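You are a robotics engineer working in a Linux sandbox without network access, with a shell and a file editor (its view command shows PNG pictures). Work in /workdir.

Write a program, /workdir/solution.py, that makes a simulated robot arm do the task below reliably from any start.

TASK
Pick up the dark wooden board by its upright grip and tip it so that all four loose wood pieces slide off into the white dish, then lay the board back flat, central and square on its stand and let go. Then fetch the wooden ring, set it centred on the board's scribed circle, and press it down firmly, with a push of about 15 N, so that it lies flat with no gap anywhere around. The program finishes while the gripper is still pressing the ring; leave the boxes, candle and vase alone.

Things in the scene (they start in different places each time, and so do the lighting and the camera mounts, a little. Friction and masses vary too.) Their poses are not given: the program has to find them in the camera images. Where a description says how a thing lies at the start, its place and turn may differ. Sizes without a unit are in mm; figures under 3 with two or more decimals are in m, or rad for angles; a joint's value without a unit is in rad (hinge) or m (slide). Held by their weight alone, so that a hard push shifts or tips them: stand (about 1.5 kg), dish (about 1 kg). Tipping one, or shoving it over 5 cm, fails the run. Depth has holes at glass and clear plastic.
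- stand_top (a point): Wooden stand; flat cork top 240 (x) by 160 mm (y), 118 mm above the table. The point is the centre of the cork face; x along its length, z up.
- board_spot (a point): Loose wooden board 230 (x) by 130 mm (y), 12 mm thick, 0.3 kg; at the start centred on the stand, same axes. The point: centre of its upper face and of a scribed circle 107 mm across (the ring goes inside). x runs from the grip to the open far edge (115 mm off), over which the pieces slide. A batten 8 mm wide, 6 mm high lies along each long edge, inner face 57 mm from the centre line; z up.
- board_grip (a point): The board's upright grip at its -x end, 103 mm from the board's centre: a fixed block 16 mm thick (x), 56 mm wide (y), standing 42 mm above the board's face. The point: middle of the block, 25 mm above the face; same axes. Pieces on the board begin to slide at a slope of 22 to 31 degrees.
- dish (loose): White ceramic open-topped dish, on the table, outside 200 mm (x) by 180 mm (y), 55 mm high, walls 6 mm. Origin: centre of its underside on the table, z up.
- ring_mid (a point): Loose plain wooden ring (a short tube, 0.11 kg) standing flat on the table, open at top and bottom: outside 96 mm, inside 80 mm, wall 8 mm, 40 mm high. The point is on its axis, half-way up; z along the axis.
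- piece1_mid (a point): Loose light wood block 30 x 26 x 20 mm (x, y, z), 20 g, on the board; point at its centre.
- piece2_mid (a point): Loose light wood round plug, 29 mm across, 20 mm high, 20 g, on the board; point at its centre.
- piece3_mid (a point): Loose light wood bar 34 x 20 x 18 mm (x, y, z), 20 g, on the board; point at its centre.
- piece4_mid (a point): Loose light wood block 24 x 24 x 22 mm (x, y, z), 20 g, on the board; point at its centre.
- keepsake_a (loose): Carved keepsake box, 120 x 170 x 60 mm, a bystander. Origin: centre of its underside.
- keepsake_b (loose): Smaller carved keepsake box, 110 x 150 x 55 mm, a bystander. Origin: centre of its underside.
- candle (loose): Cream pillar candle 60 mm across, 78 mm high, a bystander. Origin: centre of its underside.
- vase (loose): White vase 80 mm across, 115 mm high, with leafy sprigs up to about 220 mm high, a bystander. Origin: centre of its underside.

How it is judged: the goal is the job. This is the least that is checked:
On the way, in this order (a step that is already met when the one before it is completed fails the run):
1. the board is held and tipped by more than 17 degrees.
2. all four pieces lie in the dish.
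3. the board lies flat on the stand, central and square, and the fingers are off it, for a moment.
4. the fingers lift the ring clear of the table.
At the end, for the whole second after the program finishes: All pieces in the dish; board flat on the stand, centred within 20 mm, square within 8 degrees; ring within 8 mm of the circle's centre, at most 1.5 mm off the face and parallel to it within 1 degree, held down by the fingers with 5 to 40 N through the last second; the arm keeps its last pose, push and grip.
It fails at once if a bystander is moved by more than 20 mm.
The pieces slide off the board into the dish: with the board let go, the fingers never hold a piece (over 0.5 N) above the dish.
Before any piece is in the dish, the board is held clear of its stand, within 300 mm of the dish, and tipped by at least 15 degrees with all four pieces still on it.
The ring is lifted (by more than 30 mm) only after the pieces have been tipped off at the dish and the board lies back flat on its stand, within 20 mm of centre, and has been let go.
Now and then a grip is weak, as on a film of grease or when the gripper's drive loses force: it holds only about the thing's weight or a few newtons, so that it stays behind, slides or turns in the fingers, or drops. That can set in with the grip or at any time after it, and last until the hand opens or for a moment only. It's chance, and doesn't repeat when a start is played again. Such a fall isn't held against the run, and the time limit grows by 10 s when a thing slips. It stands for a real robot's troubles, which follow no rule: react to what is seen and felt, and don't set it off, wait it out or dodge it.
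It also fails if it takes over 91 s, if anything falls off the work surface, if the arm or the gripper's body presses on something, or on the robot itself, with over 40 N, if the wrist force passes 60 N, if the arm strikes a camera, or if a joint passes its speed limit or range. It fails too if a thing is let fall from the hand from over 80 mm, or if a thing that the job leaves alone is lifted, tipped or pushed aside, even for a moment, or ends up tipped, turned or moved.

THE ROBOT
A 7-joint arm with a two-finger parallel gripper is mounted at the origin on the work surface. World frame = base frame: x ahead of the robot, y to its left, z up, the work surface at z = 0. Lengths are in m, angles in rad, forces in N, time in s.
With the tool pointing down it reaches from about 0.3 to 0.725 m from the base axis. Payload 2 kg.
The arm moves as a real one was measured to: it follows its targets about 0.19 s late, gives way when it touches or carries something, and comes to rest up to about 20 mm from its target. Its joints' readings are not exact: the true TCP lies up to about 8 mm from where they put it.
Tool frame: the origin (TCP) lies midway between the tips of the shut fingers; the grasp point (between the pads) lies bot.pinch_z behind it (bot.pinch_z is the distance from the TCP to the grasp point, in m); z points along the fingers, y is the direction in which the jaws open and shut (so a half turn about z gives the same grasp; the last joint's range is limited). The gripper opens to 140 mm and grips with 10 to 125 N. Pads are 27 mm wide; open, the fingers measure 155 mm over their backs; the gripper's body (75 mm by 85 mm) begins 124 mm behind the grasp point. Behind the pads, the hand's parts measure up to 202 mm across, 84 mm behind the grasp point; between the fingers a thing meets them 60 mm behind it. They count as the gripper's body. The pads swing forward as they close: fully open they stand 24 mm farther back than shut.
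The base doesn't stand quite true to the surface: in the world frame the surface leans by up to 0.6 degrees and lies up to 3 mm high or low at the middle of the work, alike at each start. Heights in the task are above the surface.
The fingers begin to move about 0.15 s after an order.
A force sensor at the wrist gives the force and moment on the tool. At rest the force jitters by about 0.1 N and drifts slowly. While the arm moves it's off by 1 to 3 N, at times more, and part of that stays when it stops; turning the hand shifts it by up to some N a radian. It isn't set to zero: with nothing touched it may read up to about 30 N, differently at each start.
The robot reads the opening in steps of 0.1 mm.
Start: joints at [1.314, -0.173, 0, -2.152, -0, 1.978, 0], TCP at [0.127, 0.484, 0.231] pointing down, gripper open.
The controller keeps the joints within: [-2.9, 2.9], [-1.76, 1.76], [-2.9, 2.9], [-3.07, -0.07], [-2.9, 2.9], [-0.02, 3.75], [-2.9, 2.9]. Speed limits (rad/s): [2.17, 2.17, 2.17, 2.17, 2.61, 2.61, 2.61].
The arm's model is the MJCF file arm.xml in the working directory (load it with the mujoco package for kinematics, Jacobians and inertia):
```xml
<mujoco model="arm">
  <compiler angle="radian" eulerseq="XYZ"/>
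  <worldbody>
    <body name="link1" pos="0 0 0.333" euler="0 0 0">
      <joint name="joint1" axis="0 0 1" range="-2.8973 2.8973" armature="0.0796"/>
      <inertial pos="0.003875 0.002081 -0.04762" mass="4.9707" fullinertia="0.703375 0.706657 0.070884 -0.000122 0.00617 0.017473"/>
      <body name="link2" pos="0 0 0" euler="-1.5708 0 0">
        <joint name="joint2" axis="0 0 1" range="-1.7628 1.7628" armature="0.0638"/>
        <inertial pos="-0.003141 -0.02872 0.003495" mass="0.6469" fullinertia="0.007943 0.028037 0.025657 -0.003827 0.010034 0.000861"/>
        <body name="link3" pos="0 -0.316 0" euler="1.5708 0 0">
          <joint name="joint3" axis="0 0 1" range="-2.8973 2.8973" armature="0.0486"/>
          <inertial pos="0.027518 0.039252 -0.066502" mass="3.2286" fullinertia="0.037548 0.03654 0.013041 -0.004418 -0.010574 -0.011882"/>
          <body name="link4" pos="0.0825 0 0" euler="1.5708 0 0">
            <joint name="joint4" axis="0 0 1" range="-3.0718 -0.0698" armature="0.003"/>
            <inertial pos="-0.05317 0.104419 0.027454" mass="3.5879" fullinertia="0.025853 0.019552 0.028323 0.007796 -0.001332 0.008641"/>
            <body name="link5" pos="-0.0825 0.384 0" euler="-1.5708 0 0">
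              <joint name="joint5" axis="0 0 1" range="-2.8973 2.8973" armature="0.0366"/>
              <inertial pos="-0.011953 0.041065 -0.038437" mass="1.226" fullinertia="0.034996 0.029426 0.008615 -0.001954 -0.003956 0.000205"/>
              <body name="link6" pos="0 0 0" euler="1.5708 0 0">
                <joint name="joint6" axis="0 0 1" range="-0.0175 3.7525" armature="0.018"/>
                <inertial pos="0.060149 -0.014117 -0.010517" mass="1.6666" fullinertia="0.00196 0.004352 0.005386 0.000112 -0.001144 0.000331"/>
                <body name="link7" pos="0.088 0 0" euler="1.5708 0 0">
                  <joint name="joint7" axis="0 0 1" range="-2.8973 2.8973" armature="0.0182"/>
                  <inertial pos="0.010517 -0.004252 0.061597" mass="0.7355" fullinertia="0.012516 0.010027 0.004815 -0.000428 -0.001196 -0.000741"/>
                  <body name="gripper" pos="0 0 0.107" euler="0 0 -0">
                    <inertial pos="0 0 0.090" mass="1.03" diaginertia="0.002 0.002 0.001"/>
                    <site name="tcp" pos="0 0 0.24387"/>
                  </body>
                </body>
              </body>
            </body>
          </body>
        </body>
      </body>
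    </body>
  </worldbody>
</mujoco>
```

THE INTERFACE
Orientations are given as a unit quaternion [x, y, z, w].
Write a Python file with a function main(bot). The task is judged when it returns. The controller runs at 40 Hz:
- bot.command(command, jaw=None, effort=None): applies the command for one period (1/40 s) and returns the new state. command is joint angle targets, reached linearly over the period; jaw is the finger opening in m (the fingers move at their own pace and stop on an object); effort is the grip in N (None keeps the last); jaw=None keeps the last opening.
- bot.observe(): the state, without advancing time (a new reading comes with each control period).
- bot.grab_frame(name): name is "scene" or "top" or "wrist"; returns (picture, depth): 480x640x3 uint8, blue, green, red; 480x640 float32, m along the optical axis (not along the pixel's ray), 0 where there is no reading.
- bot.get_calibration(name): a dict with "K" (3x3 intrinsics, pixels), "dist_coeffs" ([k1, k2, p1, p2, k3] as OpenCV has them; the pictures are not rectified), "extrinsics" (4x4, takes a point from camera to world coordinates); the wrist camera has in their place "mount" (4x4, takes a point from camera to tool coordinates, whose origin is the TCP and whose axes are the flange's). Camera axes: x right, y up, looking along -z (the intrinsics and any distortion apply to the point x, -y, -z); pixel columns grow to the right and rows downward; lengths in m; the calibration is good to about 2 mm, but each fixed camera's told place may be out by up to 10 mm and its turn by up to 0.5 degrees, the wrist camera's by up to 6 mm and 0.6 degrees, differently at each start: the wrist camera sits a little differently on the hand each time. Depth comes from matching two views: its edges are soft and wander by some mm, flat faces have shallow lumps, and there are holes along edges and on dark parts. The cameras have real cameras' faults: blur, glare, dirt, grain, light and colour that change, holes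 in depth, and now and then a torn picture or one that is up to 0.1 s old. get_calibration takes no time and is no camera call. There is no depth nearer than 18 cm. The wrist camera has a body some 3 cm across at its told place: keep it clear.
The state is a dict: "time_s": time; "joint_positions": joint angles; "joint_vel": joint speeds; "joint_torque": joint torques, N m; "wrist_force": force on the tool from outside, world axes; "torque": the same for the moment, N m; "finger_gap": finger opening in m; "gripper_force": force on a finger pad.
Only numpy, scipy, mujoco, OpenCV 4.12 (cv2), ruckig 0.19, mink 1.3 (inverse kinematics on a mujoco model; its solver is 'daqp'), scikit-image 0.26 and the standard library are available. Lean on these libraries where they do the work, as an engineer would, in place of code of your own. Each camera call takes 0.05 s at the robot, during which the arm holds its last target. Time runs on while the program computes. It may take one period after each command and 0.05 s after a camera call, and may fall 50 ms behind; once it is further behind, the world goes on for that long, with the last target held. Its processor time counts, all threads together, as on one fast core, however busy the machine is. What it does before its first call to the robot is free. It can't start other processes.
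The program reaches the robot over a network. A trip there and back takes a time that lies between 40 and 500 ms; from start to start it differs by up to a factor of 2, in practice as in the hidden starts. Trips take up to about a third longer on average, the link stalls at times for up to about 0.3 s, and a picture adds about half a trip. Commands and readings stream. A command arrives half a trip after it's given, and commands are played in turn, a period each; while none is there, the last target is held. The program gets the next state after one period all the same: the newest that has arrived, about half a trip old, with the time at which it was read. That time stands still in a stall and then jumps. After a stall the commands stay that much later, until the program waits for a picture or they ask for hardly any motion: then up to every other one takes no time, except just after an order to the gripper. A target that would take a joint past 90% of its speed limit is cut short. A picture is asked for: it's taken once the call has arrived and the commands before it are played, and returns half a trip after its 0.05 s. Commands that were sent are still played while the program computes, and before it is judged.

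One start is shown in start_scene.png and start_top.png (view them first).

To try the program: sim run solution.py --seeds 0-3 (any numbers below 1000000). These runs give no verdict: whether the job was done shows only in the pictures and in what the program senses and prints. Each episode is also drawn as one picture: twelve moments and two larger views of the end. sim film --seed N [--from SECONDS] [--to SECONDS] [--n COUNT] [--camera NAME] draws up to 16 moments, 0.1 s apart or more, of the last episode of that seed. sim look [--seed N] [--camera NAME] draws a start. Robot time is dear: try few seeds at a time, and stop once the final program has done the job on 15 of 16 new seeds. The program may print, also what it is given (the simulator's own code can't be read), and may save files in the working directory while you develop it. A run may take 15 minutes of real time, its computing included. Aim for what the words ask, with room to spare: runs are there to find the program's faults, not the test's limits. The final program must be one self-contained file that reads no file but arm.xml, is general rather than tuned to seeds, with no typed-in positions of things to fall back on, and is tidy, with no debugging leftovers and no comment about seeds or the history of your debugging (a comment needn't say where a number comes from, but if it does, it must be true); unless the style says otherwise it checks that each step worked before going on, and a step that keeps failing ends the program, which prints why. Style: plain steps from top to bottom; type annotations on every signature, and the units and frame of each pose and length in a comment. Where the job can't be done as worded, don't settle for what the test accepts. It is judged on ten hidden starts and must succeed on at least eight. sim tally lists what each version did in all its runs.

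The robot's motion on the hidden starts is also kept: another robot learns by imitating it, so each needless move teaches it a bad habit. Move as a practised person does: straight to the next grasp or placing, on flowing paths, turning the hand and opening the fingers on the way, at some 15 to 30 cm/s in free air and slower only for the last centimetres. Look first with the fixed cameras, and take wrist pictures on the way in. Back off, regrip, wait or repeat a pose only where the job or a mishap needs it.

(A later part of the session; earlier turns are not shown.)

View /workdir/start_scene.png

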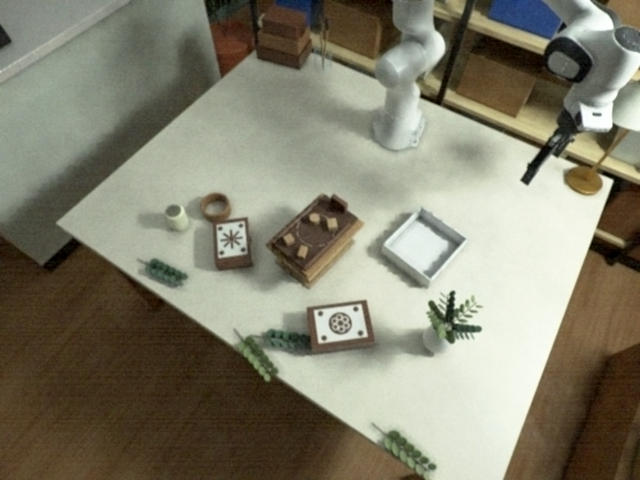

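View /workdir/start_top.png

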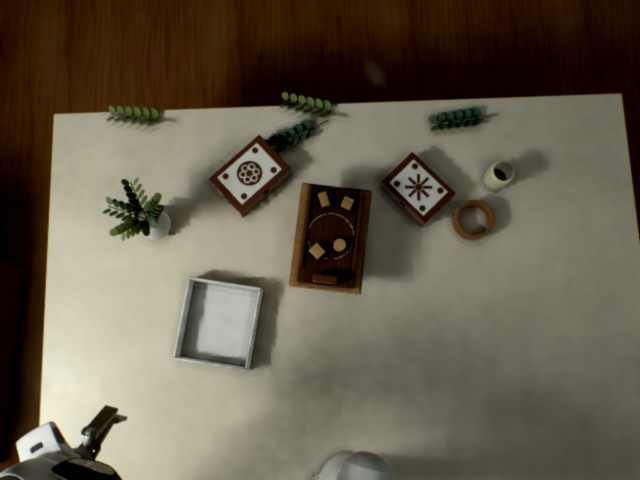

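```bash
cd /workdir; python dev/show.py 56493 4.3 13 3; echo; python dev/show.py 67006 4.3 9 3;echo;  python dev/show.py 37177 2.5 10 3; sim film --seed 8 --from 4.5 --to 9 --n 12
```

View /workdir/dev/d.png

```text
4.32 [466  68 195] e [ 0.2  3.6 34.9] [ 0.4 -0.0 -1.7] F [ 1.4 -0.5  1.2] M [-3 -3  1] 40.0 0 take_board/move
4.38 [467  67 187] e [ 1.3  2.8 33.3] [ 0.3 -0.0 -1.2] F [0.9 0.8 0.5] M [-4 -6  3] 40.0 0 take_board/move
4.45 [468  66 178] e [ 1.9  2.1 28.7] [ 0.2  0.0 -0.7] F [ 1.8 -0.9  0.4] M [-6 -5  3] 40.0 0 take_board/move
4.54 [468  65 165] e [ 2.1  1.3 19.5] [ 0.1  0.1 -0.4] F [ 1.3 -0.0 -0.9] M [-4 -7  1] 40.0 0 take_board/move
4.62 [468  65 157] e [ 2.0  1.0 13.5] [ 0.1  0.2 -0.2] F [ 1.7 -0.3 -0.1] M [-5 -6  3] 40.0 0 take_board/move
4.65 [468  65 154] e [ 2.0  0.9 11.5] [ 0.1  0.2 -0.2] F [ 1.3 -0.3 -0.5] M [-3 -5  2] 40.0 0 take_board/move
4.77 [468  65 147] e [1.8 0.7 4.5] [ 0.1  0.2 -0.1] F [ 1.3 -0.2 -0.7] M [-4 -5  3] 40.0 0 take_board/move
4.84 [468  64 145] e [1.6 0.6 1.9] [ 0.1  0.2 -0.1] F [ 1.5  0.1 -0.1] M [-2 -6  2] 40.0 0 take_board/grip/hold
4.92 [467  64 143] e [1.3 0.5 0.6] [ 0.1  0.2 -0.1] F [ 1.1 -0.2 -0.2] M [-5 -5  2] 40.0 0 take_board/grip/hold
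5.00 [467  64 143] e [1.3 0.5 0.3] [ 0.1  0.2 -0.1] F [ 1.2 -0.3 -0.0] M [-3 -5  3] 40.0 0 take_board/grip/hold
5.07 [467  64 143] e [1.3 0.4 0.3] [ 0.1  0.2 -0.1] F [ 1.3 -0.3  0.1] M [-4 -6  3] 40.0 0 take_board/grip/hold
5.15 [467  64 143] e [1.3 0.3 0.3] [ 0.1  0.2 -0.1] F [ 1.3 -0.5  0.1] M [-3 -5  2] 35.9 0 take_board/grip/hold
5.19 [467  64 143] e [1.2 0.3 0.3] [ 0.1  0.2 -0.1] F [ 1.2 -0.5  0.2] M [-4 -5  3] 26.0 0 take_board/grip/hold
5.29 [468  64 143] e [1.6 0.4 0.7] [0.1 0.1 0.0] F [ 2.0 -0.2 -1.5] M [ -3 -31  -3] 12.4 98 pour/move
5.38 [468  64 143] e [ 1.6  0.4 -0.0] [0.1 0.1 0.0] F [ 0.3 -0.4  2.0] M [ 5 19 -4] 12.4 99 pour/move
5.42 [468  64 143] e [ 1.6  0.4 -2.8] [0.1 0.1 0.0] F [ 0.3 -0.4  1.9] M [ 4 19 -2] 12.4 99 pour/move
5.52 [468  64 143] e [ 1.7  0.4 -8.8] [0.1 0.1 0.0] F [ 1.5 -0.4 -1.3] M [  5 -24   8] 14.6 41 pour/move
5.58 [468  64 143] e [  2.3   0.5 -17.1] [ 0.0 -0.0  0.0] F [ 0.7 -0.5 -1.0] M [1 2 4] 15.5 13 pour/move
5.67 [469  64 144] e [  3.0   0.6 -24.6] [-0.0 -0.1  0.0] F [ 0.3 -0.8 -2.6] M [-6  8  1] 15.6 12 pour/move
5.72 [469  64 146] e [  3.1   0.6 -30.4] [-0.1 -0.1  0.0] F [ 0.4 -0.4 -2.9] M [-6 15  3] 15.6 11 pour/move
5.81 [469  64 154] e [  6.1   5.2 -25.9] [-0.2 -0.2  0.3] F [ 1.3  0.2 -1.7] M [-7 20  2] 15.6 9 pour/move
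5.86 [469  64 161] e [ 10.7  12.5 -20.9] [-0.3 -0.3  0.6] F [ 0.9 -0.6 -1.3] M [-7 23  2] 15.6 8 pour/move
5.97 [469  64 176] e [17.5 22.9 -6.7] [-0.3 -0.5  1.1] F [ 0.8 -1.3 -0.1] M [-4 13  3] 11.6 0 pour/move
6.05 [470  63 186] e [26.8 36.3  2.5] [-0.1 -0.8  1.7] F [1.5 0.6 1.4] M [ 21 -12   2] 0.0 0 pour/move
6.08 [469  62 189] e [33.1 45.7  4.7] [-0.1 -0.9  2.2] F [1.5 0.9 1.5] M [ 21 -10   1] 0.0 0 pour/move
6.18 [465  52 192] e [31.2 40.4  7.3] [-0.1 -0.9  1.9] F [1.7 1.3 0.4] M [ 9 -7  2] 0.0 0 pour/move
6.28 [457  38 192] e [24.0 26.3  7.5] [-0.1 -0.8  1.3] F [ 1.5  0.8 -0.1] M [ 9 -6  3] 0.0 0 pour/move
6.34 [450  25 192] e [17.1 13.2  7.7] [-0.1 -0.7  0.7] F [2.1 0.2 0.0] M [-13   4   1] 0.0 0 find_board/let_go/hold
6.41 [444  14 192] e [11.0  2.0  7.9] [-0.0 -0.7  0.2] F [ 0.5 -3.1  0.1] M [-36  12   2] 0.0 0 find_board/let_go/hold
6.48 [440   8 193] e [ 7.2 -3.6  8.2] [ 0.0 -0.7 -0.1] F [ 0.4 -2.9  0.2] M [-33  10   2] 0.0 0 find_board/let_go/hold
6.58 [439   9 193] e [ 5.6 -2.8  8.2] [ 0.1 -0.8 -0.0] F [ 1.2 -0.3 -0.2] M [-3  2  2] 0.0 0 find_board/let_go/hold
6.64 [438  10 192] e [ 4.8 -1.8  7.9] [ 0.1 -0.7  0.1] F [1.0 0.0 0.1] M [-1  0  2] 0.0 0 find_board/let_go/move
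6.72 [437  10 192] e [ 3.1 -1.0  6.2] [ 0.0 -0.6  0.1] F [ 1.3 -0.4 -0.1] M [-2  0  1] 0.0 0 find_board/let_go/move
6.80 [437  10 192] e [ 0.3 -0.0  3.0] [ 0.0 -0.3  0.1] F [ 1.0 -0.4  0.1] M [-3  0  2] 0.0 0 find_board/let_go/move
6.87 [436  10 191] e [-2.4  0.8 -0.3] [-0.0  0.0  0.1] F [ 1.7 -0.7  1.5] M [ -4 -11   2] 0.0 0 find_board/let_go/move
6.94 [433  10 189] e [-5.6  1.1 -3.7] [-0.0  0.5  0.1] F [ 0.9 -0.2 -0.1] M [-5  0  2] 0.0 0 find_board/let_go/move
7.01 [432  10 188] e [-7.0  1.2 -5.0] [-0.0  0.6  0.1] F [ 0.8 -0.3 -0.6] M [-6 10  3] 0.0 0 find_board/let_go/move
7.10 [433  10 189] e [-5.9  1.2 -4.0] [-0.0  0.5  0.1] F [ 0.9  0.2 -0.2] M [-6  0  3] 0.0 0 find_board/let_go/release/hold
7.17 [434  10 190] e [-4.8  1.2 -2.9] [-0.0  0.4  0.1] F [ 1.3 -0.2  0.4] M [-4 -3  1] 0.0 0 find_board/let_go/release/hold
7.20 [434  10 190] e [-4.5  1.2 -2.6] [-0.0  0.3  0.1] F [ 1.0 -0.3  0.2] M [-5 -5  0] 0.0 0 find_board/let_go/release/hold
7.33 [434  10 190] e [-4.4  1.2 -2.4] [-0.0  0.3  0.1] F [ 1.2 -0.5  0.0] M [-5 -3  2] 0.0 0 find_board/let_go/release/hold
7.38 [434  10 190] e [-4.4  1.3 -2.4] [-0.0  0.3  0.1] F [ 1.1 -0.3 -0.2] M [-5 -1  3] 0.0 0 find_board/let_go/release/hold
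7.47 [434  10 190] e [-4.4  1.3 -2.4] [-0.0  0.3  0.1] F [ 1.0 -0.5  0.0] M [-6 -1  2] 18.2 0 find_board/let_go/release/hold
7.55 [434  10 190] e [-4.4  1.2 -2.4] [-0.0  0.3  0.1] F [ 1.0 -0.5 -0.1] M [-5 -1  2] 37.0 0 find_board/let_go/release/hold
7.60 [434  10 190] e [-4.4  1.3 -2.7] [-0.0  0.3  0.1] F [ 1.0 -0.5 -0.1] M [-5 -2  2] 39.9 0 find_board/move
7.70 [434  10 190] e [-4.4  1.3 -4.7] [-0.0  0.3  0.1] F [ 1.1 -0.5 -0.0] M [-6 -1  1] 40.0 0 find_board/move
7.76 [434  10 190] e [-4.3  1.3 -9.9] [-0.0  0.3  0.1] F [ 1.1 -0.4  0.0] M [-4 -1  2] 40.0 0 find_board/move
7.83 [434  10 190] e [ -4.2   1.3 -18.2] [-0.0  0.3  0.1] F [ 1.2 -0.3 -0.0] M [-5 -2  2] 40.0 0 find_board/move
7.91 [435  10 190] e [ -4.0   1.3 -27.6] [-0.0  0.1  0.1] F [ 1.0 -0.5 -0.6] M [-5  0  1] 40.0 0 find_board/move
8.00 [435  10 193] e [ -3.5   1.3 -33.7] [-0.0 -0.1  0.1] F [ 1.0 -0.3 -0.9] M [-5 -3  2] 40.0 0 find_board/move
8.06 [435  10 196] e [ -3.2   1.3 -35.3] [ 0.0 -0.3  0.1] F [ 1.0 -0.1 -1.8] M [-6 -2  1] 40.0 0 find_board/move
8.13 [436  10 204] e [ -2.8   1.2 -29.8] [ 0.0 -0.3  0.1] F [ 0.4 -0.3 -0.9] M [-4 -2  2] 40.0 0 find_board/move
8.20 [436  10 213] e [ -2.4   1.1 -21.5] [ 0.0 -0.3  0.1] F [ 0.6 -1.3  0.4] M [-5 -2  2] 40.0 0 find_board/move
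8.29 [437  10 225] e [-1.9  1.0 -9.6] [ 0.0 -0.3  0.1] F [ 1.3 -0.8  1.2] M [-4 -1  2] 40.0 0 find_board/move
8.33 [437  10 229] e [-1.7  1.0 -5.7] [ 0.0 -0.2  0.1] F [ 1.6 -0.3  1.6] M [-5 -1  1] 40.0 0 find_board/look/hold
8.44 [437  10 234] e [-1.4  0.9 -0.6] [ 0.0 -0.1  0.1] F [ 1.2 -0.2  0.6] M [-4 -2  1] 40.0 0 find_board/look/hold
9.41 [437   9 235] e [-1.6  0.7 -0.2] [-0.0 -0.0  0.0] F [ 1.1 -0.2 -0.0] M [-4 -3  2] 40.0 0 find_board/move
9.49 [437   9 235] e [-1.6  0.7 -1.1] [-0.0 -0.0  0.0] F [ 1.1 -0.1  0.0] M [-5 -2  1] 40.0 0 find_board/move
9.53 [437   9 235] e [-2.0  0.6 -3.4] [-0.0 -0.0  0.0] F [ 1.1 -0.2 -0.1] M [-4 -3  2] 40.0 0 find_board/move
9.63 [437   9 235] e [-3.2  0.4 -7.4] [-0.0 -0.0  0.0] F [ 1.1 -0.3 -0.0] M [-6 -2  2] 40.0 0 find_board/move
9.70 [437   9 235] e [ -6.2  -0.0 -12.8] [-0.0 -0.1  0.0] F [ 0.9 -0.4 -0.4] M [-5 -2  2] 40.0 0 find_board/move
9.77 [438   9 236] e [-12.3  -0.9 -19.8] [ 0.0 -0.1  0.0] F [ 1.3 -0.3 -0.2] M [-6 -2  2] 40.0 0 find_board/move
9.87 [438   9 239] e [-23.6  -2.6 -27.6] [ 0.0 -0.1  0.0] F [ 0.8 -0.5 -0.5] M [-5 -1  1] 40.0 0 find_board/move
9.90 [439   9 240] e [-40.5  -5.0 -38.2] [ 0.0 -0.1  0.0] F [ 0.9 -0.6 -0.7] M [-5  3  2] 40.0 0 find_board/move
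9.98 [441   9 246] e [-56.7  -7.6 -43.9] [ 0.0 -0.2  0.0] F [ 0.4 -0.9 -1.0] M [-5  7  2] 40.0 0 find_board/move
10.08 [449  10 256] e [-66.5  -9.9 -43.6] [ 0.0 -0.3  0.0] F [-0.6 -0.7 -1.1] M [-11  17   3] 40.0 0 find_board/move
10.16 [461  11 267] e [-70.1 -10.7 -40.5] [ 0.0 -0.5 -0.0] F [-1.0 -0.6 -1.0] M [-11  18   1] 40.0 0 find_board/move
10.23 [477  14 280] e [-65.3  -9.8 -33.4] [ 0.0 -0.7 -0.0] F [ 1.3 -0.7  0.3] M [-6  5  1] 40.0 0 find_board/move
10.28 [487  15 286] e [-63.7  -9.4 -30.4] [ 0.0 -0.8 -0.0] F [1.5 1.1 1.4] M [-4 -1  2] 40.0 0 find_board/move
10.36 [506  18 299] e [-49.2  -7.0 -20.5] [ 0.0 -0.9 -0.0] F [1.6 0.3 0.5] M [-2 -8  2] 40.0 0 find_board/move
10.43 [520  20 306] e [-37.3  -5.1 -13.9] [ 0.1 -0.9 -0.0] F [1.3 0.8 0.4] M [ -3 -10   1] 40.0 0 find_board/move
10.53 [536  23 313] e [-21.2  -2.8  -6.6] [ 0.1 -0.6 -0.0] F [1.5 0.2 0.1] M [ -3 -11   1] 40.0 0 find_board/move
10.61 [546  24 317] e [-11.5  -1.6  -3.3] [ 0.0 -0.4 -0.0] F [2.2 0.6 0.9] M [ -4 -14   1] 40.0 0 find_board/look/hold
10.68 [552  25 318] e [-5.9 -1.0 -2.1] [ 0.0 -0.2 -0.0] F [1.7 0.3 0.4] M [ -5 -12   1] 40.0 0 find_board/look/hold
10.75 [554  25 318] e [-3.1 -0.7 -2.0] [ 0.0 -0.1 -0.0] F [ 1.9 -0.3 -0.1] M [ -3 -10   1] 40.0 0 find_board/look/hold
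11.52 [558  25 318] e [ 0.1 -0.3 -2.0] [0.0 0.2 0.0] F [ 1.0 -0.2 -0.2] M [-6 -3  1] 40.0 0 take_board/move
11.63 [558  25 318] e [ 0.6 -0.5 -1.6] [ 0.0  0.2 -0.0] F [ 1.0 -0.3 -0.1] M [-6 -5  2] 40.0 0 take_board/move
11.68 [558  25 318] e [ 2.6 -1.3  0.4] [ 0.0  0.2 -0.0] F [ 1.1 -0.3 -0.0] M [-5 -4  3] 40.0 0 take_board/move
11.75 [558  25 318] e [ 7.2 -3.0  4.6] [ 0.1  0.2 -0.1] F [ 1.1 -0.3 -0.1] M [-6 -3  2] 40.0 0 take_board/move
11.86 [558  25 318] e [13.7 -5.5 10.7] [ 0.1  0.2 -0.3] F [ 1.2 -0.5 -0.1] M [-6 -5  2] 40.0 0 take_board/move
11.89 [558  25 318] e [21.1 -8.3 17.5] [ 0.2  0.1 -0.4] F [ 1.2 -0.5 -0.1] M [-9 -4  1] 40.0 0 take_board/move
12.02 [556  27 316] e [26.7 -9.7 22.1] [ 0.2  0.2 -0.5] F [ 2.3 -0.9  0.8] M [ -9 -13   2] 40.0 0 take_board/move
12.07 [553  28 313] e [ 31.3 -10.8  25.8] [ 0.3  0.2 -0.6] F [ 2.1 -0.8 -0.1] M [-10 -10   1] 40.0 0 take_board/move
12.14 [549  31 307] e [ 34.1 -10.8  27.5] [ 0.4  0.2 -0.7] F [ 0.8 -0.1  0.5] M [-8 -9  1] 40.0 0 take_board/move
12.21 [543  35 301] e [ 35.9 -10.4  28.3] [ 0.4  0.3 -0.7] F [ 1.1 -0.2  0.1] M [-5 -6  3] 40.0 0 take_board/move
12.28 [537  38 295] e [ 37.2 -10.1  29.1] [ 0.4  0.3 -0.7] F [ 1.5 -0.1  0.6] M [-1 -5  3] 40.0 0 take_board/move
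12.39 [526  42 285] e [33.4 -8.7 25.6] [ 0.3  0.4 -0.6] F [ 1.8 -0.7  0.2] M [-4 -5  2] 40.0 0 take_board/move
12.45 [520  44 279] e [34.9 -9.4 27.6] [ 0.3  0.4 -0.6] F [ 1.7 -0.9  0.8] M [-5 -5  1] 40.0 0 take_board/move
12.54 [511  47 272] e [32.5 -8.7 26.6] [ 0.3  0.4 -0.6] F [ 1.5  0.0 -0.2] M [-3 -5  3] 40.0 0 take_board/move
12.61 [505  49 266] e [31.4 -8.5 27.1] [ 0.3  0.4 -0.6] F [ 1.0 -0.4 -0.3] M [-3 -5  1] 40.0 0 take_board/move
12.68 [497  52 259] e [28.4 -7.5 26.1] [ 0.2  0.4 -0.5] F [ 0.7 -0.3 -0.3] M [-4 -4  1] 40.0 0 take_board/move
12.74 [492  54 253] e [25.5 -6.6 26.7] [ 0.2  0.4 -0.5] F [ 1.2 -0.3 -0.3] M [-4 -5  2] 40.0 0 take_board/move
12.82 [484  57 245] e [17.8 -3.8 25.8] [ 0.1  0.4 -0.3] F [ 1.2 -0.2  0.3] M [-1 -2  2] 40.0 0 take_board/move
12.89 [478  59 239] e [12.3 -2.0 27.6] [ 0.1  0.4 -0.2] F [ 1.4 -0.4 -0.6] M [-1 -1  2] 40.0 0 take_board/move
12.98 [472  61 232] e [ 6.1 -0.1 29.3] [ 0.0  0.4 -0.1] F [ 0.6 -0.2 -0.3] M [0 0 1] 40.0 0 take_board/move

4.32 [484 -14 149] e [ 1.4 -0.1  5.8] [ 0.1  0.2 -0.1] F [-0.1  0.6 -0.2] M [ 3  0 -3] 40.0 0 take_board/move
4.39 [484 -14 146] e [ 1.3 -0.1  3.1] [ 0.1  0.2 -0.1] F [-0.1  0.6 -0.3] M [ 3  0 -3] 40.0 0 take_board/move
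4.47 [484 -14 145] e [ 1.0 -0.1  1.2] [ 0.1  0.1 -0.1] F [ 0.0  1.0 -0.4] M [ 4  1 -3] 40.0 0 take_board/move
4.53 [484 -14 144] e [ 0.8 -0.1  0.6] [ 0.1  0.1 -0.0] F [-0.3  0.8 -0.0] M [ 4  3 -4] 40.0 0 take_board/grip/hold
4.61 [484 -14 144] e [ 0.7 -0.2  0.3] [ 0.1  0.1 -0.0] F [-0.1  0.7  0.1] M [ 4  2 -2] 40.0 0 take_board/grip/hold
4.68 [484 -14 144] e [ 0.7 -0.2  0.3] [ 0.1  0.1 -0.0] F [-0.2  0.6  0.2] M [ 3  0 -3] 40.0 0 take_board/grip/hold
4.77 [484 -14 144] e [ 0.6 -0.2  0.2] [ 0.1  0.1 -0.0] F [-0.1  0.4  0.1] M [ 3  1 -3] 28.0 0 take_board/grip/hold
4.83 [484 -14 144] e [ 0.9 -0.3  0.3] [ 0.1  0.1 -0.0] F [-5.5  0.8 14.1] M [ 25 192  21] 14.2 45 take_board/grip/hold
4.92 [484 -14 144] e [ 1.3 -0.2  0.5] [0.1 0.0 0.0] F [-0.4  1.1  2.2] M [12 17 -2] 12.3 99 pour/move
4.99 [484 -14 144] e [ 1.3 -0.2 -0.6] [0.1 0.0 0.0] F [-0.5  1.0  2.6] M [11 24 -3] 12.3 99 pour/move
5.07 [484 -14 144] e [ 1.4 -0.2 -4.3] [ 0.1 -0.0  0.0] F [-1.4  0.8  2.4] M [10 49 -1] 12.3 99 pour/move
5.12 [485 -14 144] e [  1.7  -0.2 -11.1] [ 0.0 -0.1  0.0] F [-0.6  0.7 -1.8] M [ 0 21 -1] 14.1 52 pour/move
5.20 [485 -14 145] e [  1.9  -0.2 -19.4] [-0.0 -0.1  0.0] F [-0.4  0.7 -3.1] M [ 3 15 -2] 14.4 45 pour/move
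5.28 [485 -14 149] e [  2.0  -0.1 -24.3] [-0.2 -0.1  0.0] F [ 0.0  0.5 -4.4] M [ 0 17 -4] 14.4 41 pour/move
5.37 [485 -14 157] e [  2.6   0.2 -21.9] [-0.5 -0.1  0.4] F [ 0.1  0.8 -3.1] M [ 2 24 -3] 14.4 33 pour/move
5.44 [485 -15 168] e [  5.2   1.5 -13.0] [-0.5 -0.2  1.6] F [-0.4  0.9 -2.5] M [ 0 23 -2] 14.2 25 pour/move
5.52 [485 -14 179] e [ 9.0  4.0 -3.2] [-0.3 -0.4  3.2] F [-1.5  1.1  1.7] M [-3 19 -3] 3.1 0 pour/move
5.59 [486 -15 188] e [13.5  5.8  4.8] [-0.1 -0.8  4.5] F [1.0 0.1 2.5] M [ 6 -9 -3] 0.0 0 pour/move
5.66 [484 -17 191] e [14.6  5.5  7.5] [-0.1 -1.0  4.6] F [-0.2  0.3  0.7] M [ 3  2 -2] 0.0 0 pour/move
5.73 [481 -20 192] e [12.3  3.5  8.4] [-0.1 -1.0  3.4] F [ 0.5 -0.4  0.3] M [ 4  4 -1] 0.0 0 pour/move
5.81 [478 -22 192] e [8.8 0.8 8.5] [-0.1 -0.9  1.7] F [-0.4  0.3 -0.0] M [-4 10 -3] 0.0 0 find_board/let_go/hold
5.88 [475 -24 192] e [ 6.1 -1.0  8.2] [-0.0 -0.9  0.5] F [-0.3  0.4 -0.2] M [-6 11 -3] 0.0 0 find_board/let_go/hold
5.95 [474 -24 192] e [ 5.0 -1.3  7.8] [-0.0 -0.9  0.2] F [-0.3  0.3  0.2] M [-4  9 -3] 0.0 0 find_board/let_go/hold
6.04 [474 -24 191] e [ 4.4 -1.0  7.3] [-0.0 -0.8  0.1] F [ 0.2  0.7 -0.1] M [ 1  4 -2] 0.0 0 find_board/let_go/hold
6.11 [473 -24 191] e [ 4.1 -0.9  6.9] [-0.0 -0.7  0.1] F [-0.0  0.5  0.1] M [ 1  5 -2] 0.0 0 find_board/let_go/move
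6.19 [473 -24 190] e [ 3.3 -0.7  5.9] [ 0.0 -0.6  0.0] F [ 0.0  0.7 -0.1] M [ 1  4 -2] 0.0 0 find_board/let_go/move
6.26 [472 -24 190] e [ 1.5 -0.4  3.3] [ 0.0 -0.3  0.0] F [0.2 0.6 0.0] M [-1  3 -3] 0.0 0 find_board/let_go/move
6.34 [470 -24 188] e [-1.9  0.1 -0.9] [ 0.0  0.2 -0.0] F [0.1 0.6 0.0] M [ 1 -1 -3] 0.0 0 find_board/let_go/move
6.41 [468 -24 186] e [-5.0  0.4 -4.4] [ 0.0  0.6 -0.0] F [-0.7  0.7 -1.2] M [ 0 10 -2] 0.0 0 find_board/let_go/move
6.49 [468 -24 186] e [-5.6  0.5 -5.1] [ 0.1  0.7 -0.0] F [ 0.1  0.8 -0.2] M [ 2  8 -2] 0.0 0 find_board/let_go/move
6.57 [469 -24 187] e [-4.8  0.4 -4.2] [ 0.0  0.6 -0.0] F [0.0 0.9 0.1] M [-1  2 -1] 0.0 0 find_board/let_go/release/hold
6.64 [469 -24 187] e [-4.3  0.3 -3.8] [ 0.0  0.5 -0.0] F [-0.0  0.7  0.2] M [ 0  0 -2] 0.0 0 find_board/let_go/release/hold
6.71 [469 -24 187] e [-4.3  0.3 -3.7] [ 0.0  0.5 -0.0] F [ 0.0  0.7 -0.1] M [ 0  4 -2] 0.0 0 find_board/let_go/release/hold
6.77 [469 -24 187] e [-4.3  0.3 -3.8] [ 0.0  0.5 -0.0] F [-0.0  0.6  0.0] M [ 0  4 -1] 0.0 0 find_board/let_go/release/hold
6.87 [469 -24 187] e [-4.3  0.3 -3.7] [ 0.0  0.5 -0.0] F [-0.0  0.6 -0.0] M [ 0  2 -2] 12.0 0 find_board/let_go/release/hold
6.92 [469 -24 187] e [-4.3  0.3 -3.7] [ 0.0  0.5 -0.0] F [-0.1  0.5 -0.1] M [-1  4 -3] 24.4 0 find_board/let_go/release/hold
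7.02 [469 -24 187] e [-4.3  0.3 -3.8] [ 0.0  0.5 -0.0] F [ 0.0  0.5 -0.1] M [-1  2 -2] 39.9 0 find_board/move
7.09 [469 -24 187] e [-4.3  0.3 -4.4] [ 0.0  0.5 -0.0] F [-0.1  0.6  0.0] M [ 0  3 -3] 40.0 0 find_board/move
7.17 [469 -24 187] e [-4.3  0.3 -7.3] [ 0.0  0.5 -0.0] F [-0.1  0.6 -0.0] M [ 0  2 -2] 40.0 0 find_board/move
7.22 [469 -24 187] e [ -4.2   0.3 -13.7] [ 0.0  0.5 -0.0] F [-0.1  0.4 -0.1] M [ 0  3 -2] 40.0 0 find_board/move
7.32 [470 -24 188] e [ -3.6   0.2 -22.0] [ 0.0  0.4 -0.0] F [-0.2  0.4 -0.9] M [ 0  3 -2] 40.0 0 find_board/move
7.39 [470 -24 191] e [ -2.9   0.2 -28.8] [-0.0  0.2 -0.1] F [-0.4  0.2 -1.0] M [ 1  1 -2] 40.0 0 find_board/move
7.47 [471 -24 198] e [ -2.5   0.1 -29.9] [-0.1  0.0 -0.0] F [-0.3  0.5 -1.2] M [ 0  2 -2] 40.0 0 find_board/move
7.53 [471 -24 206] e [ -2.1   0.0 -26.0] [-0.1 -0.1 -0.0] F [-0.3  0.1 -1.1] M [ 1  2 -2] 40.0 0 find_board/move
7.59 [471 -24 215] e [ -1.9  -0.0 -19.6] [-0.1 -0.2  0.0] F [-0.8  0.6 -0.2] M [ 0  2 -2] 40.0 0 find_board/move
7.68 [472 -24 227] e [-1.6 -0.1 -8.5] [-0.0 -0.2  0.0] F [-0.4  0.3  1.1] M [ 0  2 -2] 40.0 0 find_board/move
7.77 [472 -24 233] e [-1.3 -0.1 -2.5] [ 0.0 -0.1  0.0] F [0.3 0.8 0.9] M [ 0 -2 -3] 40.0 0 find_board/look/hold
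8.30 [472 -24 235] e [-1.4 -0.2 -0.4] [0.0 0.0 0.0] F [-0.1  0.4 -0.4] M [-1  1 -2] 40.0 0 take_board/move
8.38 [472 -24 235] e [-1.6 -0.3  0.1] [ 0.0  0.0 -0.1] F [-0.2  0.4 -0.3] M [-1  1 -3] 40.0 0 take_board/move
8.43 [472 -24 235] e [-2.2 -0.9  2.7] [ 0.1  0.0 -0.4] F [-0.1  0.4 -0.3] M [-1  1 -3] 40.0 0 take_board/move
8.50 [472 -24 235] e [-3.4 -2.1  8.3] [ 0.2 -0.0 -1.1] F [-0.2  0.5 -0.2] M [ 0  1 -4] 40.0 0 take_board/move
8.58 [472 -24 234] e [-5.1 -3.6 16.3] [ 0.3 -0.0 -2.0] F [-1.0  0.3  0.5] M [-2  8 -3] 40.0 0 take_board/move
8.67 [474 -24 231] e [-5.2 -4.7 22.9] [ 0.5 -0.1 -2.6] F [-0.2  0.2  1.2] M [-6  5 -3] 40.0 0 take_board/move
8.75 [476 -22 224] e [-4.3 -4.6 25.1] [ 0.5 -0.2 -2.6] F [-0.7  0.4  1.3] M [-2  4 -2] 40.0 0 take_board/move
8.82 [478 -21 215] e [-3.7 -4.4 26.4] [ 0.5 -0.1 -2.5] F [0.2 0.5 0.5] M [ 0  2 -3] 40.0 0 take_board/move
8.89 [480 -19 204] e [-2.8 -3.6 25.7] [ 0.4 -0.1 -2.2] F [1.3 1.2 0.2] M [ 3  0 -2] 40.0 0 take_board/move
8.97 [481 -17 193] e [-2.0 -2.7 24.6] [ 0.4  0.0 -1.8] F [-0.2  0.9 -0.9] M [ 3 -1 -2] 40.0 0 take_board/move

2.51 [362 144 230] e [-51.4  72.1   3.7] [ 0.3 -0.2 -1.1] F [ 0.9 -1.4  0.2] M [-15  -7   0] 40.0 0 reach_for_board/move
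2.60 [375 124 230] e [-50.9  70.6   4.1] [ 0.3 -0.2 -1.2] F [ 0.5 -0.1  0.7] M [-7  4 -1] 40.0 0 reach_for_board/move
2.69 [389 105 229] e [-50.5  69.7   5.0] [ 0.3 -0.3 -1.1] F [0.1 0.3 0.6] M [-1  6  0] 40.0 0 reach_for_board/move
2.76 [399  90 228] e [-53.0  73.1   6.8] [ 0.3 -0.4 -1.1] F [ 0.1 -0.0 -0.3] M [-1  6 -1] 40.0 0 reach_for_board/move
2.83 [411  72 227] e [-52.9  72.5   9.2] [ 0.3 -0.5 -1.1] F [ 0.2 -0.5  0.1] M [-3  6 -2] 40.0 0 reach_for_board/move
2.92 [425  52 226] e [-47.2  63.5  11.3] [ 0.2 -0.6 -1.0] F [ 0.6 -0.6 -0.2] M [-3  6 -1] 40.0 0 reach_for_board/move
2.98 [436  35 225] e [-40.5  53.1  12.6] [ 0.2 -0.6 -0.9] F [ 0.8 -1.2  1.2] M [-6  6 -1] 40.0 0 reach_for_board/move
3.06 [448  16 223] e [-30.6  38.0  12.9] [ 0.2 -0.7 -0.7] F [-0.0 -0.9  0.4] M [-7  3 -1] 40.0 0 reach_for_board/move
3.12 [459   1 220] e [-21.3  24.1  12.5] [ 0.1 -0.7 -0.5] F [ 0.8 -2.7  0.7] M [-19  -4  -1] 40.0 0 reach_for_board/move
3.19 [467 -12 217] e [-13.4  12.2  10.8] [ 0.1 -0.6 -0.3] F [ 1.4 -3.3  1.1] M [-35 -11  -3] 40.0 0 reach_for_board/move
3.25 [472 -18 214] e [-8.9  5.8  8.6] [ 0.1 -0.4 -0.2] F [ 0.6 -1.8  0.8] M [-26  -5  -2] 40.0 0 reach_for_board/move
3.36 [476 -23 209] e [-4.2  1.3  4.3] [ 0.1 -0.2 -0.1] F [ 0.4 -0.3  0.1] M [-11   0  -1] 40.0 0 reach_for_board/move
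3.42 [478 -23 207] e [-2.7  0.6  2.4] [ 0.1 -0.1 -0.1] F [-0.4 -0.6 -0.2] M [-8 -2 -1] 40.0 0 reach_for_board/view_board/look/hold
3.52 [479 -24 205] e [-1.7  0.4 -0.3] [ 0.1  0.0 -0.0] F [ 0.1  0.0 -0.5] M [-4  0 -1] 40.0 0 reach_for_board/view_board/look/hold
3.90 [479 -24 203] e [-1.6  0.5 -1.3] [ 0.1  0.1 -0.0] F [-0.2 -0.3 -0.2] M [-5  3  0] 40.0 0 take_board/move
3.98 [479 -24 203] e [-1.9  1.1  0.5] [ 0.1  0.1 -0.1] F [-0.1 -0.4  0.1] M [-6  2  0] 40.0 0 take_board/move
4.04 [479 -24 203] e [-2.7  2.5  5.5] [ 0.3  0.1 -0.3] F [-0.1 -0.3  0.2] M [-6  2  0] 40.0 0 take_board/move
4.13 [479 -24 203] e [-3.5  4.2 13.7] [ 0.4  0.1 -0.5] F [-0.4 -0.2  0.1] M [-6  4  0] 40.0 0 take_board/move
4.20 [479 -24 203] e [-3.9  5.6 23.1] [ 0.5  0.0 -0.6] F [-0.6 -0.2  0.8] M [-5  7 -1] 40.0 0 take_board/move
4.28 [481 -25 200] e [-2.8  5.6 30.4] [ 0.5 -0.0 -0.6] F [-0.3  0.0  1.8] M [-2  6  0] 40.0 0 take_board/move
4.35 [483 -27 194] e [-1.4  4.4 33.4] [ 0.4 -0.1 -0.5] F [0.5 0.1 2.0] M [-3  3 -2] 40.0 0 take_board/move
4.42 [484 -29 184] e [ 0.1  2.7 30.7] [ 0.3 -0.1 -0.4] F [ 0.8 -0.3  1.2] M [-3  2  0] 40.0 0 take_board/move
4.50 [485 -30 173] e [ 1.0  1.4 25.1] [ 0.2 -0.0 -0.2] F [-0.2  0.1 -0.1] M [-5  1 -1] 40.0 0 take_board/move
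4.58 [486 -31 161] e [ 1.4  0.6 17.8] [ 0.2  0.1 -0.2] F [ 0.3 -0.3 -0.4] M [-5  0  1] 40.0 0 take_board/move
4.66 [486 -32 153] e [ 1.5  0.3 12.7] [ 0.1  0.2 -0.1] F [ 0.5 -0.2 -0.8] M [-4 -1  0] 40.0 0 take_board/move
4.72 [487 -32 151] e [ 3.3  0.0 12.3] [ 0.1 -0.1 -0.1] F [-0.1 -0.0  1.9] M [ 2 -1 -1] 40.0 0 take_board/move
4.78 [488 -32 151] e [ 4.1 -0.0 12.1] [ 0.1 -0.3 -0.1] F [-2.1 -0.3  6.4] M [ 4 47  0] 40.0 3 take_board/move
4.88 [489 -32 151] e [ 4.5 -0.0 12.1] [ 0.1 -0.4 -0.1] F [-2.8  0.2  7.8] M [ 7 68  1] 40.0 4 find_board/let_go/hold
4.93 [489 -32 151] e [ 4.6 -0.1 12.1] [ 0.1 -0.4 -0.1] F [-2.8  0.0  8.2] M [ 9 71  0] 40.0 4 find_board/let_go/hold
5.03 [489 -32 151] e [ 4.6 -0.1 12.1] [ 0.1 -0.4 -0.1] F [-2.6  0.1  8.3] M [10 69  1] 40.0 4 find_board/let_go/hold
5.10 [489 -32 151] e [ 4.6 -0.1 12.0] [ 0.1 -0.4 -0.1] F [-2.5  0.2  8.8] M [10 66  0] 40.0 4 find_board/let_go/hold
5.17 [489 -32 151] e [ 4.5 -0.1 11.8] [ 0.1 -0.4 -0.1] F [-2.6  0.1  9.2] M [10 64  1] 40.0 5 find_board/let_go/move
5.25 [489 -32 151] e [ 3.8 -0.0  9.9] [ 0.1 -0.3 -0.1] F [-2.5  0.1  9.4] M [ 9 63  0] 40.0 5 find_board/let_go/move
5.33 [489 -32 151] e [ 2.3 -0.0  6.2] [ 0.0 -0.2 -0.0] F [-2.5 -0.1  9.7] M [ 8 60  1] 40.0 5 find_board/let_go/move
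5.41 [489 -32 151] e [ 0.9 -0.0  2.5] [-0.0 -0.1 -0.0] F [-2.2  0.1  9.6] M [ 8 58  0] 40.0 5 find_board/let_go/move
5.48 [489 -32 151] e [ 0.2 -0.0  0.7] [-0.0 -0.0  0.0] F [-1.2 -0.2  4.4] M [ 4 30  2] 40.0 2 find_board/let_go/move
5.54 [489 -32 151] e [-0.0 -0.0  0.3] [-0.0  0.0  0.0] F [ 0.1 -0.1  1.0] M [ 4 -1  0] 40.0 0 find_board/let_go/move
5.62 [488 -32 151] e [-0.5 -0.1  0.3] [-0.0  0.1  0.0] F [ 0.1 -0.3  0.3] M [-1 -4  0] 40.0 0 find_board/move
5.70 [488 -32 151] e [-0.6 -0.1 -0.4] [-0.0  0.1  0.0] F [ 0.2 -0.3  0.8] M [ 3 -8  1] 40.0 0 find_board/move
5.78 [488 -32 151] e [-0.6 -0.1 -3.3] [-0.0  0.1  0.0] F [ 0.3 -0.3  0.8] M [-3 -9 -1] 40.0 0 find_board/move
5.85 [488 -32 151] e [-0.6 -0.2 -9.9] [-0.0  0.1  0.0] F [ 0.3 -0.4  0.9] M [ 1 -9  0] 40.0 0 find_board/move
5.91 [488 -32 151] e [ -0.5  -0.2 -20.2] [-0.1  0.1  0.0] F [ 0.0 -0.3  0.2] M [-2 -4  0] 40.0 0 find_board/move
5.98 [488 -32 152] e [ -1.1  -0.3 -32.7] [-0.1  0.1  0.0] F [-0.2 -0.4 -0.7] M [-2  2  0] 40.0 0 find_board/move
6.08 [487 -32 157] e [ -1.8  -0.3 -42.2] [-0.2  0.2  0.0] F [-0.0 -0.6 -1.2] M [-2  1 -1] 40.0 0 find_board/move
6.16 [487 -32 166] e [ -2.0  -0.4 -45.7] [-0.3  0.3  0.0] F [ 0.2 -0.0 -1.2] M [-4  2  0] 40.0 0 find_board/move
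6.23 [487 -32 180] e [ -2.0  -0.3 -43.6] [-0.3  0.2 -0.0] F [-0.8 -0.1 -1.0] M [-2 -1  0] 40.0 0 find_board/move
6.29 [487 -32 191] e [ -2.0  -0.2 -39.1] [-0.3  0.2 -0.0] F [-1.2  0.1 -0.7] M [-3  1  0] 40.0 0 find_board/move
6.38 [487 -32 210] e [ -1.9  -0.2 -24.3] [-0.2  0.1 -0.0] F [-0.3  0.3  0.2] M [-2  2 -1] 40.0 0 find_board/move
6.46 [487 -32 222] e [ -2.0  -0.2 -12.7] [-0.1  0.1 -0.0] F [ 0.2 -0.5  0.8] M [-3  2  0] 40.0 0 find_board/move
6.53 [487 -32 231] e [-2.0 -0.2 -4.2] [-0.0  0.0 -0.0] F [ 0.1 -0.3  0.6] M [-4  3  0] 40.0 0 find_board/look/hold
6.59 [487 -32 234] e [-1.9 -0.2 -0.7] [ 0.0  0.0 -0.0] F [-0.3 -0.1  1.3] M [-5  3 -1] 40.0 0 find_board/look/hold
7.12 [487 -32 236] e [-2.0 -0.2  0.5] [ 0.0  0.1 -0.0] F [-0.1 -0.4  0.1] M [-6  2  0] 40.0 0 take_board/move
7.18 [487 -32 236] e [-2.0 -0.2  1.2] [ 0.0  0.1 -0.0] F [-0.1 -0.3 -0.0] M [-5  2 -1] 40.0 0 take_board/move
7.26 [487 -32 236] e [-1.6 -0.2  4.1] [ 0.1  0.1 -0.0] F [-0.0 -0.5 -0.1] M [-7  1  1] 40.0 0 take_board/move
7.34 [487 -32 236] e [-0.9 -0.1 10.5] [ 0.1  0.0 -0.0] F [-0.1 -0.4 -0.1] M [-5  1  1] 40.0 0 take_board/move
7.40 [487 -32 236] e [ 0.0 -0.1 19.7] [ 0.2  0.0 -0.0] F [-0.0 -0.5  0.2] M [-5  2  0] 40.0 0 take_board/move
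7.48 [487 -32 234] e [ 1.1  0.0 28.5] [ 0.3 -0.1 -0.0] F [ 0.5 -0.3  1.5] M [-4 -1  0] 40.0 0 take_board/move
7.58 [487 -32 226] e [ 1.8  0.1 31.4] [ 0.4 -0.2 -0.0] F [-0.5 -0.5  1.1] M [-6  6  0] 40.0 0 take_board/move
7.65 [486 -32 216] e [ 2.4 -0.0 31.4] [ 0.4 -0.1 -0.0] F [-0.1 -0.4  0.6] M [-5  5  0] 40.0 0 take_board/move
7.71 [486 -33 206] e [ 2.8 -0.4 32.4] [ 0.4 -0.1 -0.0] F [ 0.2 -0.8  0.1] M [-5  3 -1] 40.0 0 take_board/move
7.79 [486 -33 193] e [ 2.8 -0.8 28.6] [ 0.3  0.1 -0.0] F [ 0.0 -0.2  0.5] M [-4  3 -1] 40.0 0 take_board/move
7.87 [486 -34 181] e [ 2.7 -1.0 25.0] [ 0.3  0.2 -0.1] F [ 0.0 -0.8 -0.2] M [-5  2  1] 40.0 0 take_board/move
7.95 [485 -34 169] e [ 2.4 -1.1 19.3] [ 0.2  0.2 -0.0] F [ 0.4 -0.2 -0.3] M [-4  2 -1] 40.0 0 take_board/move
8.03 [485 -34 160] e [ 1.9 -1.0 14.8] [ 0.2  0.2 -0.0] F [ 0.4  0.5 -0.5] M [-3  0 -2] 40.0 0 take_board/move
8.09 [484 -34 153] e [ 1.5 -0.8 11.8] [ 0.1  0.2 -0.0] F [ 0.3 -0.4 -0.3] M [-3  3 -2] 40.0 0 take_board/move
8.10 [484 -33 153] e [ 1.4 -0.8 13.2] [ 0.1  0.2 -0.0] F [-0.1 -0.1 -0.5] M [-2  2 -1] 40.0 0 take_board/move
8.24 [486 -34 151] e [ 3.7 -0.9 12.4] [ 0.1 -0.3 -0.0] F [-1.5  0.0  5.2] M [ 4 38  0] 40.0 2 take_board/move
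8.32 [487 -34 151] e [ 4.0 -0.9 12.5] [ 0.1 -0.3 -0.0] F [-2.7 -0.0  9.1] M [ 8 79  1] 40.0 5 take_board/move
8.39 [487 -34 151] e [ 4.2 -1.0 12.5] [ 0.1 -0.4 -0.0] F [-2.7 -0.0  8.8] M [10 75  1] 40.0 4 take_board/arrive/hold
8.46 [487 -34 151] e [ 4.4 -1.0 12.4] [ 0.1 -0.4 -0.0] F [-2.9  0.1  9.2] M [10 80  2] 40.0 5 take_board/arrive/hold
8.53 [487 -34 151] e [ 4.5 -1.0 12.4] [ 0.1 -0.4 -0.0] F [-2.9  0.1  9.4] M [10 79  0] 40.0 5 take_board/arrive/hold
8.61 [487 -34 151] e [ 4.5 -1.0 12.4] [ 0.1 -0.4 -0.0] F [-2.8  0.1  9.7] M [10 78  0] 40.0 5 take_board/arrive/hold
8.68 [487 -34 151] e [ 4.5 -1.0 12.4] [ 0.1 -0.4 -0.0] F [-2.7  0.1 10.0] M [ 9 74  1] 40.0 5 take_board/arrive/hold
8.77 [487 -34 151] e [ 4.4 -1.0 12.4] [ 0.1 -0.4 -0.0] F [-2.7  0.2 10.3] M [ 8 72 -1] 40.0 5 take_board/arrive/hold
8.84 [487 -34 151] e [ 4.4 -1.0 12.4] [ 0.1 -0.4 -0.0] F [-2.8 -0.0 10.7] M [ 9 71  2] 40.0 5 take_board/arrive/hold
8.88 [487 -34 151] e [ 4.4 -0.9 12.3] [ 0.1 -0.4 -0.0] F [-2.8 -0.0 11.1] M [ 7 68  2] 40.0 5 take_board/arrive/hold
9.00 [487 -34 151] e [ 4.4 -0.9 12.3] [ 0.0 -0.4 -0.0] F [-3.0 -0.1 12.4] M [ 7 78  1] 40.0 6 take_board/arrive/hold
9.07 [487 -34 151] e [ 4.4 -0.9 12.3] [ 0.0 -0.4 -0.0] F [-3.3 -0.1 13.2] M [ 6 81  0] 40.0 7 take_board/arrive/hold
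9.14 [487 -34 151] e [ 4.4 -0.9 12.3] [ 0.0 -0.5 -0.0] F [-3.4 -0.2 13.7] M [ 5 85  0] 40.0 7 take_board/arrive/hold
9.21 [487 -34 151] e [ 4.4 -0.9 12.3] [-0.0 -0.5 -0.0] F [-3.4 -0.1 13.7] M [ 4 85  0] 40.0 7 take_board/grip/hold
9.28 [487 -34 151] e [ 4.4 -0.9 12.3] [-0.0 -0.5 -0.0] F [-3.4 -0.2 13.7] M [ 3 86  0] 40.0 7 take_board/grip/hold
9.28 [487 -34 151] e [ 4.4 -0.9 12.3] [-0.0 -0.5 -0.0] F [-3.4 -0.2 13.7] M [ 3 86  0] 40.0 7 take_board/grip/hold
9.44 [487 -34 151] e [ 4.8 -1.0 12.3] [-0.1 -0.5 -0.0] F [ 0.1 -0.4 11.5] M [-13 -53   0] 37.7 6 take_board/grip/hold
9.52 [489 -34 152] e [ 6.6 -0.9 13.5] [-0.1 -0.9 -0.0] F [-3.5 -0.2  6.4] M [  8 111   2] 19.9 3 take_board/grip/hold
9.57 [489 -33 152] e [ 6.6 -0.7 13.7] [-0.1 -1.0  0.0] F [ 0.1 -0.8  6.8] M [-23   3   4] 11.4 98 pour/move
9.68 [489 -33 152] e [ 6.6 -0.7 13.1] [-0.2 -1.0  0.0] F [-1.1 -0.3 14.3] M [ 2 60  2] 11.4 99 pour/move
9.74 [489 -33 152] e [ 6.6 -0.7 10.3] [-0.2 -1.0  0.0] F [-1.1 -0.5 14.2] M [ 2 59  1] 11.4 99 pour/move
9.82 [489 -33 152] e [ 6.6 -0.7  4.3] [-0.2 -1.0  0.0] F [-1.2 -0.5 14.1] M [-1 60  1] 11.4 99 pour/move
9.89 [489 -33 152] e [ 6.6 -0.7 -4.1] [-0.2 -1.0  0.0] F [-1.3 -0.4 14.3] M [ 2 67  1] 11.4 99 pour/move
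9.97 [489 -33 152] e [  6.8  -0.7 -12.8] [-0.3 -1.0  0.0] F [-1.1 -0.3  8.8] M [ 0 68  2] 11.4 98 pour/move
picture: /workdir/pics/part_0_8.png
```

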